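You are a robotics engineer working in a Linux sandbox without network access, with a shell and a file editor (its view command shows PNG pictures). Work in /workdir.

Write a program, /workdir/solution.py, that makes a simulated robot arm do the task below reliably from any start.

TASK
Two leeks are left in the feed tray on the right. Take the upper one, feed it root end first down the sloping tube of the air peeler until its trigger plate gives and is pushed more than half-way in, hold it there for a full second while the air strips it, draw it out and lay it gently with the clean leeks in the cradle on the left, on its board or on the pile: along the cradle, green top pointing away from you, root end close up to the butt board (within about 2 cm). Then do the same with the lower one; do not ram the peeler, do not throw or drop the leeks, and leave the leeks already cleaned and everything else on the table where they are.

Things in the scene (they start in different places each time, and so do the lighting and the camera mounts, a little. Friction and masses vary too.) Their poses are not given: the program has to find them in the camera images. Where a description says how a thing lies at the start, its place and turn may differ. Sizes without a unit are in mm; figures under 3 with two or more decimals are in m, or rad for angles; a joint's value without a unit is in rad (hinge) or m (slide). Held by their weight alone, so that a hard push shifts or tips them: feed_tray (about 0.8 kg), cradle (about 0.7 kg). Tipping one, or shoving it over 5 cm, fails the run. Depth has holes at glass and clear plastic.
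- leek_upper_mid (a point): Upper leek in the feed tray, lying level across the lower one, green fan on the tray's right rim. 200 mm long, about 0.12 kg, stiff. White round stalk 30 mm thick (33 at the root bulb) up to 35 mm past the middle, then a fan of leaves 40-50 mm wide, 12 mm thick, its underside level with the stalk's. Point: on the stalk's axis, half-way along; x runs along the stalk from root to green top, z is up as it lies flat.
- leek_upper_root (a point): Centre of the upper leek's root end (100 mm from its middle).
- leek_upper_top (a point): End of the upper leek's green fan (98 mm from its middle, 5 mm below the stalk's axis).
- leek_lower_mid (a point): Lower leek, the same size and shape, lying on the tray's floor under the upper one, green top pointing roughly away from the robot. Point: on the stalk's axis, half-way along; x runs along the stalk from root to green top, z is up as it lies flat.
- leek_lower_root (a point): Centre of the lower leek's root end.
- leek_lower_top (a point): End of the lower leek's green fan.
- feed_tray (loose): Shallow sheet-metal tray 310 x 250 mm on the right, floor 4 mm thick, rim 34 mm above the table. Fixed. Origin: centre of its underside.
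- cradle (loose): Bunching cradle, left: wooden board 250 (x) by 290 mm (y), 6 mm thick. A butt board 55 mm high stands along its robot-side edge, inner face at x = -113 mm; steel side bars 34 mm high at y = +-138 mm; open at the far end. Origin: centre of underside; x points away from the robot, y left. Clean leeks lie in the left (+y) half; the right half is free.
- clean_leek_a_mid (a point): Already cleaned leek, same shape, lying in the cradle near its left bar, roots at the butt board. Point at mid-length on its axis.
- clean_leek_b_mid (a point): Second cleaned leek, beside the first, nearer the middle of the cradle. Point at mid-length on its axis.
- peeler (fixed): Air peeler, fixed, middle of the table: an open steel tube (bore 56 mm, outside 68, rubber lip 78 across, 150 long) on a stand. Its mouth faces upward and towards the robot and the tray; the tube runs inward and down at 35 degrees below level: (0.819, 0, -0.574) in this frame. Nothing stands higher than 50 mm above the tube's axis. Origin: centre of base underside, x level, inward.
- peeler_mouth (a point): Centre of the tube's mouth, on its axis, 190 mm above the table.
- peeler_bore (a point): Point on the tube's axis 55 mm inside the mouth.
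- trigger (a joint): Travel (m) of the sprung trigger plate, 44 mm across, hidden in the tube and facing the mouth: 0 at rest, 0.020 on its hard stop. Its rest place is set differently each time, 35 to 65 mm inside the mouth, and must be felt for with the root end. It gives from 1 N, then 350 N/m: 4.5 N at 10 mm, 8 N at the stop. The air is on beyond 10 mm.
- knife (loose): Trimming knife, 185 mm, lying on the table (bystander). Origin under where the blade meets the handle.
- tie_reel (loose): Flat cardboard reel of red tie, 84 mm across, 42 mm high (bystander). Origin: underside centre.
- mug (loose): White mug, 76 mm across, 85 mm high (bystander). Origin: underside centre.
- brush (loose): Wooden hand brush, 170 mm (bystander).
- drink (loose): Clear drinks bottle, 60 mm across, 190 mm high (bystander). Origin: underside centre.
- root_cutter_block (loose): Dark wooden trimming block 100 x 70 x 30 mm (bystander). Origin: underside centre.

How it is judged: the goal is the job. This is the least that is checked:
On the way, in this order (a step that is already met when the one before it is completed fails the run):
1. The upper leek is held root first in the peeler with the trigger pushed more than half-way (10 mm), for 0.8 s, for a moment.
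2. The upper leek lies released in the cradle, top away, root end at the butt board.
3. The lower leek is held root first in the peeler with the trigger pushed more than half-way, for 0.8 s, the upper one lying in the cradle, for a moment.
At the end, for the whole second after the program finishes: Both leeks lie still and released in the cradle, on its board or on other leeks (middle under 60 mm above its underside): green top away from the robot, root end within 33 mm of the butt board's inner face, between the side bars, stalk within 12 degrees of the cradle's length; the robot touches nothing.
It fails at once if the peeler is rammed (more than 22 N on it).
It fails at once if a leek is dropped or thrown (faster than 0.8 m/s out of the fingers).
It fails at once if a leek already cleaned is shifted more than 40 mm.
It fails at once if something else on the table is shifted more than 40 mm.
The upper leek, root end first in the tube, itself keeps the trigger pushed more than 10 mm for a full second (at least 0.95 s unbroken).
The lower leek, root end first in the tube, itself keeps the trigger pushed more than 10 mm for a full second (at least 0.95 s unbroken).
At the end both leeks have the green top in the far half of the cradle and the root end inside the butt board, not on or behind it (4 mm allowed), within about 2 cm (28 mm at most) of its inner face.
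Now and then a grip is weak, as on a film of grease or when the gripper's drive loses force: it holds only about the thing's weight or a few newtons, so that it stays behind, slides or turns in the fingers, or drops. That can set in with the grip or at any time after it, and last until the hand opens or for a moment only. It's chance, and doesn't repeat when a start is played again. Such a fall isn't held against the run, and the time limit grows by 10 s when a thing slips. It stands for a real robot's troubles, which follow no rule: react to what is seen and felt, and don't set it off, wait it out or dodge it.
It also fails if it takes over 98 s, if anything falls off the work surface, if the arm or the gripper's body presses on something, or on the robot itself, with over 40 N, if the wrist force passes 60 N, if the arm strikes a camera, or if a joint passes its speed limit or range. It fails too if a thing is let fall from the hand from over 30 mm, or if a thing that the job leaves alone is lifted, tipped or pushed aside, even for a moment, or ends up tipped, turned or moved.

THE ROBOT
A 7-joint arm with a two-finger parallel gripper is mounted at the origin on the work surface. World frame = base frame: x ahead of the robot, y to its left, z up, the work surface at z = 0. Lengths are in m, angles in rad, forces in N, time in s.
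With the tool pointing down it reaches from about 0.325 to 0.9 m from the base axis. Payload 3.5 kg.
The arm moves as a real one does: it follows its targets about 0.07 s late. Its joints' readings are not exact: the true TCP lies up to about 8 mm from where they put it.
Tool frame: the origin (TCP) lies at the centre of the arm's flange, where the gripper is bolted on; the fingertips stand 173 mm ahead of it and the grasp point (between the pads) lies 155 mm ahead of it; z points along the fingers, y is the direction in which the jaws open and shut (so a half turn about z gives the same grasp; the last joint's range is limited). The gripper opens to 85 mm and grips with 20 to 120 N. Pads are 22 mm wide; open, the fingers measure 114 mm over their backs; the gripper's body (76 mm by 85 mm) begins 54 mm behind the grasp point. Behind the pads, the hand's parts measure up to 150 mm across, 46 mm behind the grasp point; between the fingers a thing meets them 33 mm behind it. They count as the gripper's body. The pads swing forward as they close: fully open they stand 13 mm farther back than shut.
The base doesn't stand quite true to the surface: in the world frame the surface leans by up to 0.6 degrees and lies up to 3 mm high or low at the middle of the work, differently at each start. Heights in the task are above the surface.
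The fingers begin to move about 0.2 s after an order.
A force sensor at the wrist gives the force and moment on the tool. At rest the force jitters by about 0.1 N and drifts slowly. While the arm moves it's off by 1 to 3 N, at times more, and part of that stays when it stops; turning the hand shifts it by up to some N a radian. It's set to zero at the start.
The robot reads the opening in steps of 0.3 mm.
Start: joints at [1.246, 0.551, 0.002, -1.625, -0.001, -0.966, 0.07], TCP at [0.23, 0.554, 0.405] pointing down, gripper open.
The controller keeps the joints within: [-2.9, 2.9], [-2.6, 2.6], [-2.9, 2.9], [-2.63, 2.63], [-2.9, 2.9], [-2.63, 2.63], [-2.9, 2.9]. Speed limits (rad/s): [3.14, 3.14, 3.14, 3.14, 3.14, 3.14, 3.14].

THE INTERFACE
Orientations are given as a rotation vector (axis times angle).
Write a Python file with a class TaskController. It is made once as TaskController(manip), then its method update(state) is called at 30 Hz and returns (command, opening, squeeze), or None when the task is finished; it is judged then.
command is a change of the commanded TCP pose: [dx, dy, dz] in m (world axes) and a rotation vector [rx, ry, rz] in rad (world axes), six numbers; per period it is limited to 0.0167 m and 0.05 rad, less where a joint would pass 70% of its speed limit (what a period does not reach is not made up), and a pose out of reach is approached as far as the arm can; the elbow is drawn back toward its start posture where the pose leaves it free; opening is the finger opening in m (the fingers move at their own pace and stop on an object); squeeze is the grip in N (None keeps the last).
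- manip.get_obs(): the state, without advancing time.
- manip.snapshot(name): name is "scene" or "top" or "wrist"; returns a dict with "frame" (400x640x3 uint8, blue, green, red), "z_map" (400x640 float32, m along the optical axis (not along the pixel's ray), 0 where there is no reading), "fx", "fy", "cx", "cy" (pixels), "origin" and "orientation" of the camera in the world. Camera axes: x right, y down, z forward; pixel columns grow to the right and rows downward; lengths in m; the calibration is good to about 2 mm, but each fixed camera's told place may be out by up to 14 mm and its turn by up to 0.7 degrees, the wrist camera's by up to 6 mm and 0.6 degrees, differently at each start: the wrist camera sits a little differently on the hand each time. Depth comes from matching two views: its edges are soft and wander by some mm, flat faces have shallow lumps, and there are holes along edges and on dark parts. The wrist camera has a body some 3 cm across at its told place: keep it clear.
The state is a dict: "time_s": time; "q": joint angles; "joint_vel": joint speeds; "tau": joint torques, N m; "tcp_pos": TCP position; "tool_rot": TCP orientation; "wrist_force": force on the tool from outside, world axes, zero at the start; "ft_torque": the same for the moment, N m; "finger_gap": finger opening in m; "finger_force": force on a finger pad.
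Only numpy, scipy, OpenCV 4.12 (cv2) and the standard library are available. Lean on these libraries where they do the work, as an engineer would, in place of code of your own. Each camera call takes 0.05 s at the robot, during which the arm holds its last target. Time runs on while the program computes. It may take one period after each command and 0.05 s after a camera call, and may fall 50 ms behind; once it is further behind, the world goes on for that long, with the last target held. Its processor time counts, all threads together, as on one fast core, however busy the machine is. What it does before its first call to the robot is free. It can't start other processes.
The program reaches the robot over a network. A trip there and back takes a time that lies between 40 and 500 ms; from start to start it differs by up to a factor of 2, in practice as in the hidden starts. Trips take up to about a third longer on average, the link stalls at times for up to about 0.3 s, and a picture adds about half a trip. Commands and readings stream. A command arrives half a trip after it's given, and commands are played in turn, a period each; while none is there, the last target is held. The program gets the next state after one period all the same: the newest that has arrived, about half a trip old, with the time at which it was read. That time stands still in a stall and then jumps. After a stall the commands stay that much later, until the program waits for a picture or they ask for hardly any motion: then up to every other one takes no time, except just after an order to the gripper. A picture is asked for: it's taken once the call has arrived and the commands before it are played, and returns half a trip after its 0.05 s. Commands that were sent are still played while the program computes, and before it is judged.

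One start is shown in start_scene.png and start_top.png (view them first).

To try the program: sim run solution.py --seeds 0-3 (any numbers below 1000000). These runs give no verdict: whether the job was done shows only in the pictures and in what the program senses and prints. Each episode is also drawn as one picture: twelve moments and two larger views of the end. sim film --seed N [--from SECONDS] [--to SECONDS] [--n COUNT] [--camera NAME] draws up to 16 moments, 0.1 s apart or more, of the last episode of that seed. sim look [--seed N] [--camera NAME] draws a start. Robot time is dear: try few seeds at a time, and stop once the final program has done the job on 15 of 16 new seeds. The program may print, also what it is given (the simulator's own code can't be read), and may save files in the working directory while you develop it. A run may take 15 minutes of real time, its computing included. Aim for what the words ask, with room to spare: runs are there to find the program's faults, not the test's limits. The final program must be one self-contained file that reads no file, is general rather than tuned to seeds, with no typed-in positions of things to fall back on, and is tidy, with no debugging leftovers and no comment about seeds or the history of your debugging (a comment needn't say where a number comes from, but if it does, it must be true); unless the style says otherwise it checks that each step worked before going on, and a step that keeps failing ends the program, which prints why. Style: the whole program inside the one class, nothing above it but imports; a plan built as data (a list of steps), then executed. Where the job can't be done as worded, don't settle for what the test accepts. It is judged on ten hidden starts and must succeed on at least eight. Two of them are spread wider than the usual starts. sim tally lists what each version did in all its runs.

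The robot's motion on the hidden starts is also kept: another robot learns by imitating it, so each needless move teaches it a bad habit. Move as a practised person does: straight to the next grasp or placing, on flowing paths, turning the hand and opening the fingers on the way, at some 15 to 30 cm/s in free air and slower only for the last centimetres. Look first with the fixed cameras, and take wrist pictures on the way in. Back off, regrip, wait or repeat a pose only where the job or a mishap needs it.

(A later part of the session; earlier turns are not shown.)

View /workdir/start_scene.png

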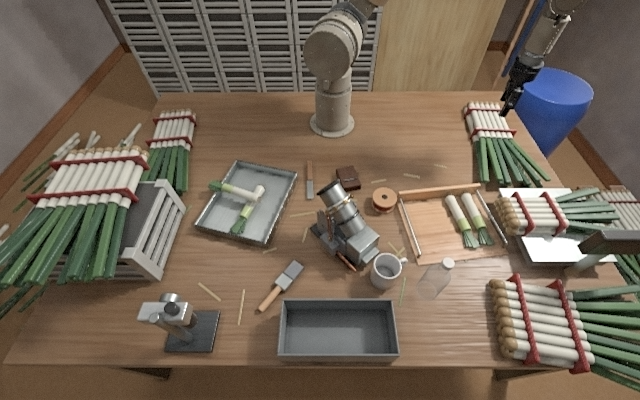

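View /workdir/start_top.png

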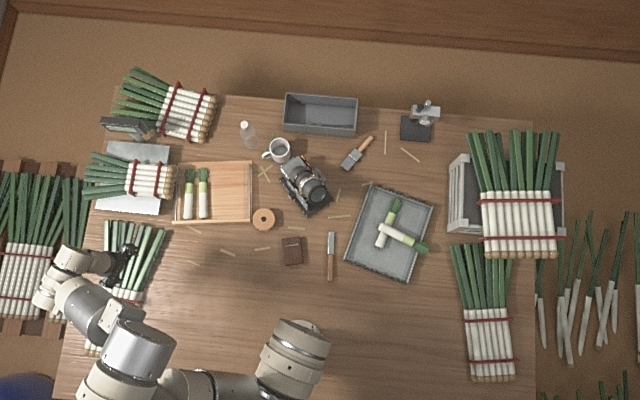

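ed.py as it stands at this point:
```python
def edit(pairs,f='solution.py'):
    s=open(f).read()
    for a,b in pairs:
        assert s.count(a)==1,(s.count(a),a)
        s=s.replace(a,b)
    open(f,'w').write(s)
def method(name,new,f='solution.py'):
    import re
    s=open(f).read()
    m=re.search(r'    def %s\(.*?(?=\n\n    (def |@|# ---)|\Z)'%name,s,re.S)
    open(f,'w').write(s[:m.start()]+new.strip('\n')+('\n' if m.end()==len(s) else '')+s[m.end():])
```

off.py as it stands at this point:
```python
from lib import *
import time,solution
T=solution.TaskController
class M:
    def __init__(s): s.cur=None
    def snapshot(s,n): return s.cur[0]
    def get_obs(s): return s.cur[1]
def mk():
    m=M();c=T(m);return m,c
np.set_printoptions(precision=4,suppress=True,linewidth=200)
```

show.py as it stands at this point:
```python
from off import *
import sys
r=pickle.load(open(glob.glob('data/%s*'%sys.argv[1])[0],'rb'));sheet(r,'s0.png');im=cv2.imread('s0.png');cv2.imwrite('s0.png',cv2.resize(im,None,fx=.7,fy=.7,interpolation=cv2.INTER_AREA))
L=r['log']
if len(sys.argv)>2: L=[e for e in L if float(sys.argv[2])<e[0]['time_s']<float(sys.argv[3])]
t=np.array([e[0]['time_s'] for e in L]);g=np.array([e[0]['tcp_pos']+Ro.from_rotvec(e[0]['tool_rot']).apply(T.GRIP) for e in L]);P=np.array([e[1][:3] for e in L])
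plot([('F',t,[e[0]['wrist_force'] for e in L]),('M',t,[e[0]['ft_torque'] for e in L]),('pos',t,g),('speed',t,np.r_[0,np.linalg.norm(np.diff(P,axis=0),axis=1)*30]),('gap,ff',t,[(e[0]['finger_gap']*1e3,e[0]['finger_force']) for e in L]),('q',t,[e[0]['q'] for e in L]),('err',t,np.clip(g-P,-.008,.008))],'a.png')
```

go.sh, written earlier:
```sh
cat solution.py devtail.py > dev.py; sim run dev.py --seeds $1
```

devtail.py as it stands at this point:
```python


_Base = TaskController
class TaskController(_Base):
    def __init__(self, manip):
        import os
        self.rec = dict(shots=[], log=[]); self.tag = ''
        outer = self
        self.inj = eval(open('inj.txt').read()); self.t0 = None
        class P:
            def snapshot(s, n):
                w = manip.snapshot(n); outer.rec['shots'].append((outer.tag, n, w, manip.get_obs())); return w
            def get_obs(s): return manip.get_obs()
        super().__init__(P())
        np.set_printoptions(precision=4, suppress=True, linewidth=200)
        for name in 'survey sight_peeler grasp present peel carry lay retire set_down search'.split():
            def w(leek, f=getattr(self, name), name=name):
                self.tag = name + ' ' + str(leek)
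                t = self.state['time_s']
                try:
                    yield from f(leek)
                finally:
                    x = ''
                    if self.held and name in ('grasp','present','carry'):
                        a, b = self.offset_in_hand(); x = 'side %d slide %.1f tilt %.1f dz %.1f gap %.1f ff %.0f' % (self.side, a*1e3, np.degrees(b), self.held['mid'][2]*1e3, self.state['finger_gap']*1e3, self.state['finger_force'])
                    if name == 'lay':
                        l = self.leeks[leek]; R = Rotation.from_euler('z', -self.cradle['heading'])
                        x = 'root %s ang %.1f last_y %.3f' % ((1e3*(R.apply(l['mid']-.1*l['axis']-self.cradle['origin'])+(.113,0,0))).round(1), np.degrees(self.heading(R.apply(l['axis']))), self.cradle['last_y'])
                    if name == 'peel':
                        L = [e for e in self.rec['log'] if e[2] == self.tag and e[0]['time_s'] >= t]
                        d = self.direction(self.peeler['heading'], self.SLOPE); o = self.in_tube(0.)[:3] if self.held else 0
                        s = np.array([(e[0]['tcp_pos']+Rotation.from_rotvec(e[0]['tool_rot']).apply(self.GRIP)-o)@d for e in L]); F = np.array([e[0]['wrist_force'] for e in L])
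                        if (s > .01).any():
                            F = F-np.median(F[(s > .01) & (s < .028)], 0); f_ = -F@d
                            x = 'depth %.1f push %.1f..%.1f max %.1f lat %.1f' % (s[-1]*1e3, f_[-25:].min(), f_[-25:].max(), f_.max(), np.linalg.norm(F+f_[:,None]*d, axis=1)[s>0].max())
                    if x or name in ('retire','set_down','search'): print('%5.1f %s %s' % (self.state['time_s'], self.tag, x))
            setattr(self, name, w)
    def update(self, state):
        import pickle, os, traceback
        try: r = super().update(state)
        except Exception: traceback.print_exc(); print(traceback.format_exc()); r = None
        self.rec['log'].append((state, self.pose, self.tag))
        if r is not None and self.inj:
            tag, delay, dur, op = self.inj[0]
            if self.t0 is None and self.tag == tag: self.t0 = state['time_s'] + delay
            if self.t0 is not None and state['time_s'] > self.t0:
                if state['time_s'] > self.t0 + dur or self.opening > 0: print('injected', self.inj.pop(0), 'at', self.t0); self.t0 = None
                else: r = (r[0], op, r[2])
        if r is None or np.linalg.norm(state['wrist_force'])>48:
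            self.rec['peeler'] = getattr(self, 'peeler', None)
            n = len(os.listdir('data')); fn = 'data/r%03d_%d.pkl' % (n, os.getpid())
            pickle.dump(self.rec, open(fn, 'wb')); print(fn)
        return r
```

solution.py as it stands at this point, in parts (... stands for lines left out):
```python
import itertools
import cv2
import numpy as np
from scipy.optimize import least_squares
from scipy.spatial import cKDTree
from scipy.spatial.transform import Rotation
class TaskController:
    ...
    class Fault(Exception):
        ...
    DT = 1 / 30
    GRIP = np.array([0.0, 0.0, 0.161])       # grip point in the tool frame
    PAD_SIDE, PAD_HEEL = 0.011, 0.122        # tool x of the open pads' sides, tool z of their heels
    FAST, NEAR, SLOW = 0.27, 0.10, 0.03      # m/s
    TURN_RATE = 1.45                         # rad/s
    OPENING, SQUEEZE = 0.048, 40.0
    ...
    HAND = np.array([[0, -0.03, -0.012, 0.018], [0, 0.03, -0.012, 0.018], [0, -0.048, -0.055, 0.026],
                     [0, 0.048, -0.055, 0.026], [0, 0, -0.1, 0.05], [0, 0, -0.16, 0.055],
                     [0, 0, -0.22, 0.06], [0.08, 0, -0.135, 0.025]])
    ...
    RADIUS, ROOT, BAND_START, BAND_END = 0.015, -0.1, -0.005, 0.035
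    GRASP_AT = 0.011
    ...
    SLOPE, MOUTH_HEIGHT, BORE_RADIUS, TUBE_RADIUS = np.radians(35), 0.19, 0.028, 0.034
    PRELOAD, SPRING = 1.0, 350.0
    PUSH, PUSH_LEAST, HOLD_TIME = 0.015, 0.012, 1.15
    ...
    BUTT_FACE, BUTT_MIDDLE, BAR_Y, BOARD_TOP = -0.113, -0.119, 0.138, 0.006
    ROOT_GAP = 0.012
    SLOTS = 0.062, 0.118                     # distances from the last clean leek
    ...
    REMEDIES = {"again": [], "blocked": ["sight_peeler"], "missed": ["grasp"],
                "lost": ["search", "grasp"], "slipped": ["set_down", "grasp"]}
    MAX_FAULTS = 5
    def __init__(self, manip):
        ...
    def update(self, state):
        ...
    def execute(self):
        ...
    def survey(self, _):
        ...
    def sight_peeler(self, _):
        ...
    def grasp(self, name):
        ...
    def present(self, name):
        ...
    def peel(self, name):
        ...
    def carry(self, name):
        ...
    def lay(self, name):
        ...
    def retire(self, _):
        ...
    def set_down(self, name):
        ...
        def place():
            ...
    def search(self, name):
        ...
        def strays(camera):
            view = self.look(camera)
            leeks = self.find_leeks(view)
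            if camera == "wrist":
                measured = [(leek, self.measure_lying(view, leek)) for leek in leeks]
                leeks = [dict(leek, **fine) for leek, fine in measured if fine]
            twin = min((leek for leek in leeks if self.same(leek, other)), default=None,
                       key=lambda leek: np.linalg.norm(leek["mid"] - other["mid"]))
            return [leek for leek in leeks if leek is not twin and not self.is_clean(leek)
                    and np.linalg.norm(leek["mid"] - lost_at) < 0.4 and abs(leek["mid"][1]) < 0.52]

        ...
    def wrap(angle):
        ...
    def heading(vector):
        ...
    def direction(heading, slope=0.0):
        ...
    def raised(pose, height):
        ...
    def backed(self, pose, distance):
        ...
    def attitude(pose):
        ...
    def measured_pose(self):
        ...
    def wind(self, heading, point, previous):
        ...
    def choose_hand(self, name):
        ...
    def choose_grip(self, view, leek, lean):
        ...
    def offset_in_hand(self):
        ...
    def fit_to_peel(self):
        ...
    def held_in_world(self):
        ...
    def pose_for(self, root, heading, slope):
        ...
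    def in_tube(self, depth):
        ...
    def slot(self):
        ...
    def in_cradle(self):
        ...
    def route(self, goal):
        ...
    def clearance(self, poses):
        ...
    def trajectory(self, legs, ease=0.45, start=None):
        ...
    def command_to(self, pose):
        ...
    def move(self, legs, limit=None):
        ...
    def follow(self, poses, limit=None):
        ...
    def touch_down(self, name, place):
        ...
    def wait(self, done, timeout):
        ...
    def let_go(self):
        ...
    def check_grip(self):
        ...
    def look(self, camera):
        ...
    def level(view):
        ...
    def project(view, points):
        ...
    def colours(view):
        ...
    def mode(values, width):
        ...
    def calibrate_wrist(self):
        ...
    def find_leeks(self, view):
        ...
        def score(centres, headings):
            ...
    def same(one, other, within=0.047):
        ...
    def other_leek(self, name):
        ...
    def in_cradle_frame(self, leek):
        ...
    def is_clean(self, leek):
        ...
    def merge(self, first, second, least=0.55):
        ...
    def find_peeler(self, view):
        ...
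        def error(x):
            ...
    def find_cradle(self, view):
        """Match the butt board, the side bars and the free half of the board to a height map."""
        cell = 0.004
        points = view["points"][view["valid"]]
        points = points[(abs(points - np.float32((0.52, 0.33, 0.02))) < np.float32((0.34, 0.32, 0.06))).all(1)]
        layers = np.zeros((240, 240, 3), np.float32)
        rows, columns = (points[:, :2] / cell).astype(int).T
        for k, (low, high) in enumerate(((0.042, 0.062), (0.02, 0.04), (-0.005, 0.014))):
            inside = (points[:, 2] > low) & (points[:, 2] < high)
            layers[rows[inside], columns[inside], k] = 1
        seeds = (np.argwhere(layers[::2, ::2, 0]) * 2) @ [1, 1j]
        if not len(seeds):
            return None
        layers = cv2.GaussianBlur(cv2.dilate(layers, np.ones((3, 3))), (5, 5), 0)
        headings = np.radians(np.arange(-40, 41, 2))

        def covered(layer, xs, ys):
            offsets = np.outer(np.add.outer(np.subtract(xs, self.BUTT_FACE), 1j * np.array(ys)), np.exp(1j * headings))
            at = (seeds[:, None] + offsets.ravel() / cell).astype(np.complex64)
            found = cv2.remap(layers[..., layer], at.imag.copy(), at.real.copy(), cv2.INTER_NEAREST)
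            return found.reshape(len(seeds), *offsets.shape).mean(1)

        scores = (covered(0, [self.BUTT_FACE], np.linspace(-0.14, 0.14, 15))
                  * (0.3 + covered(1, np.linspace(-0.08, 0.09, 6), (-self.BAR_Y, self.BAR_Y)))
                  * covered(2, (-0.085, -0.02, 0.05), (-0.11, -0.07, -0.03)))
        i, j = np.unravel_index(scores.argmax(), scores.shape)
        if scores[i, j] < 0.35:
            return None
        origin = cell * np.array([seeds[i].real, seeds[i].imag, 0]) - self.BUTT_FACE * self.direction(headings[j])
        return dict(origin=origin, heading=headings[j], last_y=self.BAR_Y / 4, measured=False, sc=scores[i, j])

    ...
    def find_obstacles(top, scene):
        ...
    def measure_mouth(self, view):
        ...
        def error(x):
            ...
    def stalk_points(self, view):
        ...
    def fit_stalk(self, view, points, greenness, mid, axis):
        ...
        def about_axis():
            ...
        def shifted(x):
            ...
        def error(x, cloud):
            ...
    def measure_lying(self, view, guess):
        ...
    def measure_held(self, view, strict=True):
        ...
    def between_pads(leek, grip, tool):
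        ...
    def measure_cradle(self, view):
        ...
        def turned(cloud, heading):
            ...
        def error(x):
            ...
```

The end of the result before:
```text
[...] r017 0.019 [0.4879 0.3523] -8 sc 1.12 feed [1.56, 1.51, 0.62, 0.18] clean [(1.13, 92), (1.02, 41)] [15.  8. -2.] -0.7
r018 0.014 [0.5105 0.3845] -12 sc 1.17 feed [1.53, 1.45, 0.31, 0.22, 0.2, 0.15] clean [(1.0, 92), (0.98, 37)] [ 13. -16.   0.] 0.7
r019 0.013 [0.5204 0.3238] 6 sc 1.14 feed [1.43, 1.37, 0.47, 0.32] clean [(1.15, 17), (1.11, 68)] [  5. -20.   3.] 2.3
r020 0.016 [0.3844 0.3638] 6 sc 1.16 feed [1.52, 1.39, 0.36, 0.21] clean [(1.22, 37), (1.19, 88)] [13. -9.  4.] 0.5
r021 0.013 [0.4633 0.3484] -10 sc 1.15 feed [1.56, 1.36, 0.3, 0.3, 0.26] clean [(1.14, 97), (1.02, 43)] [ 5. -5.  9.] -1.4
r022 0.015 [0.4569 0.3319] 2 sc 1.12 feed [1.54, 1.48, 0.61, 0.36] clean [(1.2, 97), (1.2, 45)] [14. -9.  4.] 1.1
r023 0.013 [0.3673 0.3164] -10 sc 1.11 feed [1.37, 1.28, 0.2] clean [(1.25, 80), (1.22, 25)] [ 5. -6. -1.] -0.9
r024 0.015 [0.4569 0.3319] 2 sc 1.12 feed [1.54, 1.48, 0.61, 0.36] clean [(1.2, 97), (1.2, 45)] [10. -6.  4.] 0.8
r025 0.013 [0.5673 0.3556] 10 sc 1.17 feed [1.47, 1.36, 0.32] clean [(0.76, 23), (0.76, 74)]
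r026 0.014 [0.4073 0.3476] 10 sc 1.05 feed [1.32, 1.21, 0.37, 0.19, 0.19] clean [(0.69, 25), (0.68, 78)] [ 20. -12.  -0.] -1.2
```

```bash
cd /workdir; python3 - <<'E'
from ed import *
edit([(', sc=scores[i, j])',')'),('np.subtract(xs, self.BUTT_FACE)','np.subtract(xs, self.BUTT_MIDDLE)'),('covered(0, [self.BUTT_FACE]','covered(0, [self.BUTT_MIDDLE]'),('0]) - self.BUTT_FACE * self.direction(headings[j])','0]) - self.BUTT_MIDDLE * self.direction(headings[j])'),('abs(leek["mid"][1]) < 0.52','abs(leek["mid"][1]) < 0.49')])
edit([('''                    yield from f(leek)
''','''                    yield from f(leek)
                    if self.inj and self.inj[0][0] == self.tag and self.inj[0][3] is None:
                        self.inj.pop(0); self.t0 = None; raise self.Fault('blocked', 'injected')
'''),('if r is not None and self.inj:','if r is not None and self.inj and self.inj[0][3]:')],'devtail.py')
E
echo "[('peel upper',1.4,9,0.03005),('present lower',0,0,None),('peel lower',2.9,0.5,0.04)]" > inj.txt; bash go.sh 23-24
```

```text
seed 23: ran (80.38 s, 0.36 s of it while the program computed)
  peaks (forces smoothed over 0.04 s; joint_speed as a share of its limit): {'wrist_N': 17.76, 'joint_speed': 0.56}
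  printed:
      7.0 grasp upper side 1 slide 0.2 tilt -0.3 dz -1.2 gap 28.6 ff 39
      9.5 present upper side 1 slide 1.0 tilt -0.6 dz -1.0 gap 28.6 ff 40
     12.7 peel upper depth 76.8 push 0.7..1.3 max 1.3 lat 1.6
    12.7 s, peel upper: the trigger is not felt at full depth
    injected ('peel upper', 1.4, 9, 0.03005) at 10.475
     18.3 set_down upper 
    19.4 s, grasp upper: the leek is not where it was expected
     20.7 search upper 
     23.3 grasp upper side 1 slide -45.0 tilt 1.0 dz 1.1 gap 28.6 ff 39
    23.3 s, grasp upper: the only grip within reach will not do for the peeler
     28.0 set_down upper 
     30.6 grasp upper side 1 slide -0.1 tilt 1.0 dz -0.4 gap 28.6 ff 39
     32.8 present upper side 1 slide 1.5 tilt 0.7 dz 0.6 gap 28.6 ff 39
     36.7 peel upper depth 63.5 push 6.0..6.3 max 6.3 lat 0.8
     40.4 carry upper side 1 slide 1.5 tilt 0.8 dz 0.8 gap 28.6 ff 40
     44.2 lay upper root [ 11.8 -22.3  23.3] ang 0.3 last_y 0.040
     49.4 grasp lower side -1 slide 0.6 tilt 0.7 dz 0.5 gap 28.6 ff 39
     52.3 present lower side -1 slide -1.8 tilt 0.8 dz 0.3 gap 28.6 ff 40
    52.3 s, present lower: injected
     55.5 present lower side -1 slide -1.7 tilt 1.1 dz 0.2 gap 28.6 ff 40
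     58.6 peel lower depth 67.9 push -0.7..6.6 max 6.6 lat 0.7
    58.6 s, peel lower: the leek slides back instead of pushing the trigger
    injected ('peel lower', 2.9, 0.5, 0.04) at 58.1417
     59.4 set_down lower 
    59.4 s, set_down lower: the leek is no longer between the fingers
     60.6 search lower 
     64.5 grasp lower side 1 slide -0.2 tilt 3.2 dz -1.5 gap 28.6 ff 37
     67.6 present lower side 1 slide 0.5 tilt 2.8 dz -1.1 gap 28.6 ff 39
     71.6 peel lower depth 65.3 push 6.2..6.4 max 6.4 lat 1.1
     75.2 carry lower side 1 slide 0.5 tilt 2.9 dz -0.9 gap 28.6 ff 39
     77.9 lay lower root [ 13.9 -66.2  20.6] ang -1.3 last_y 0.040
     78.9 retire None 
    Both leeks are peeled and lie in the cradle.
    data/r028_23827.pkl
seed 24: ran (77.03 s, 0.41 s of it while the program computed)
  peaks (forces smoothed over 0.04 s; joint_speed as a share of its limit): {'wrist_N': 31.84, 'joint_speed': 0.63}
  printed:
      7.1 grasp upper side 1 slide 0.5 tilt 0.7 dz -0.2 gap 28.6 ff 39
      7.8 present upper side 1 slide 0.5 tilt 0.7 dz -0.2 gap 0.0 ff 0
    7.8 s, present upper: the leek is no longer between the fingers
      9.9 grasp upper side 1 slide 0.1 tilt 0.9 dz -0.3 gap 29.0 ff 38
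     12.3 present upper side 1 slide -1.0 tilt 0.5 dz -0.2 gap 28.6 ff 39
     15.5 peel upper depth 76.6 push 0.6..1.2 max 1.4 lat 1.8
    15.5 s, peel upper: the trigger is not felt at full depth
    injected ('peel upper', 1.4, 9, 0.03005) at 13.5
     20.7 set_down upper 
    22.0 s, grasp upper: the leek is not where it was expected
     22.9 search upper 
     26.0 grasp upper side 1 slide 0.5 tilt 1.9 dz -1.0 gap 28.6 ff 40
     28.0 present upper side 1 slide 1.0 tilt 4.1 dz 1.0 gap 28.6 ff 42
     32.4 peel upper depth 73.9 push 6.2..6.5 max 6.5 lat 1.0
     35.6 carry upper side 1 slide 1.0 tilt 4.1 dz 1.0 gap 28.6 ff 42
     38.7 lay upper root [ 12.4 -19.6  21.1] ang -0.0 last_y 0.036
     43.2 grasp lower side -1 slide 0.1 tilt -0.0 dz 0.7 gap 28.6 ff 40
     46.5 present lower side -1 slide -0.8 tilt 0.2 dz 0.8 gap 28.6 ff 40
    46.5 s, present lower: injected
     49.8 present lower side -1 slide -0.8 tilt 0.1 dz 0.8 gap 28.6 ff 40
    injected ('peel lower', 2.9, 0.5, 0.04) at 52.1333
     53.0 peel lower depth 77.0 push -0.3..2.3 max 2.3 lat 1.6
    53.0 s, peel lower: the trigger is not felt at full depth
     53.3 set_down lower 
    53.3 s, set_down lower: the leek is no longer between the fingers
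     54.3 search lower 
    55.6 s, grasp lower: the leek is not where it was expected
     56.2 search lower 
    59.0 s, grasp lower: the fingers met something on the way down
    data/r027_23828.pkl
     61.5 grasp lower side 1 slide -1.2 tilt 0.0 dz -0.1 gap 28.6 ff 40
     63.5 present lower side 1 slide -1.0 tilt -0.2 dz 0.1 gap 28.3 ff 49
     67.8 peel lower depth 75.2 push 5.9..6.3 max 6.3 lat 0.8
     71.1 carry lower side 1 slide -1.5 tilt -0.2 dz 0.1 gap 28.3 ff 49
     74.7 lay lower root [ 11.8 -81.9  20.6] ang -0.1 last_y 0.036
     75.7 retire None 
    Both leeks are peeled and lie in the cradle.
    data/r029_23828.pkl
seed 23 drawn, picture: /workdir/pics/film_30_23.png
seed 24 drawn, picture: /workdir/pics/film_30_24.png
2 run
```

```bash
cd /workdir; cat > pick.py <<'E'
from off import *
import sys
ims=[]
for a in sys.argv[1:]:
    n,t0,t1=a.split(':');r=pickle.load(open(glob.glob('data/%s*'%n)[0],'rb'))
    for tag,k,w,st in r['shots']:
        if k=='wrist' and float(t0)<st['time_s']<float(t1):
            f=w['frame'].copy();cv2.putText(f,'%s %s %.1f'%(n,tag,st['time_s']),(5,25),0,.8,(0,255,255),2);ims.append(cv2.resize(f,None,fx=.7,fy=.7,interpolation=cv2.INTER_AREA))
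while len(ims)%4: ims.append(ims[0]*0)
cv2.imwrite('s1.png',np.vstack([np.hstack(ims[i:i+4]) for i in range(0,len(ims),4)]))
E
python3 pick.py r028:12:31 r028:52:65 r029:15:27 r029:52:62; python3 show.py r029 12 64; sim film --seed 24 --from 52 --to 62 --n 16;sim film --seed 23 --from 12 --to 20 --n 16
```

View /workdir/s1.png

View /workdir/a.png

```text
picture: /workdir/pics/part_3_24.png
picture: /workdir/pics/part_4_23.png
```

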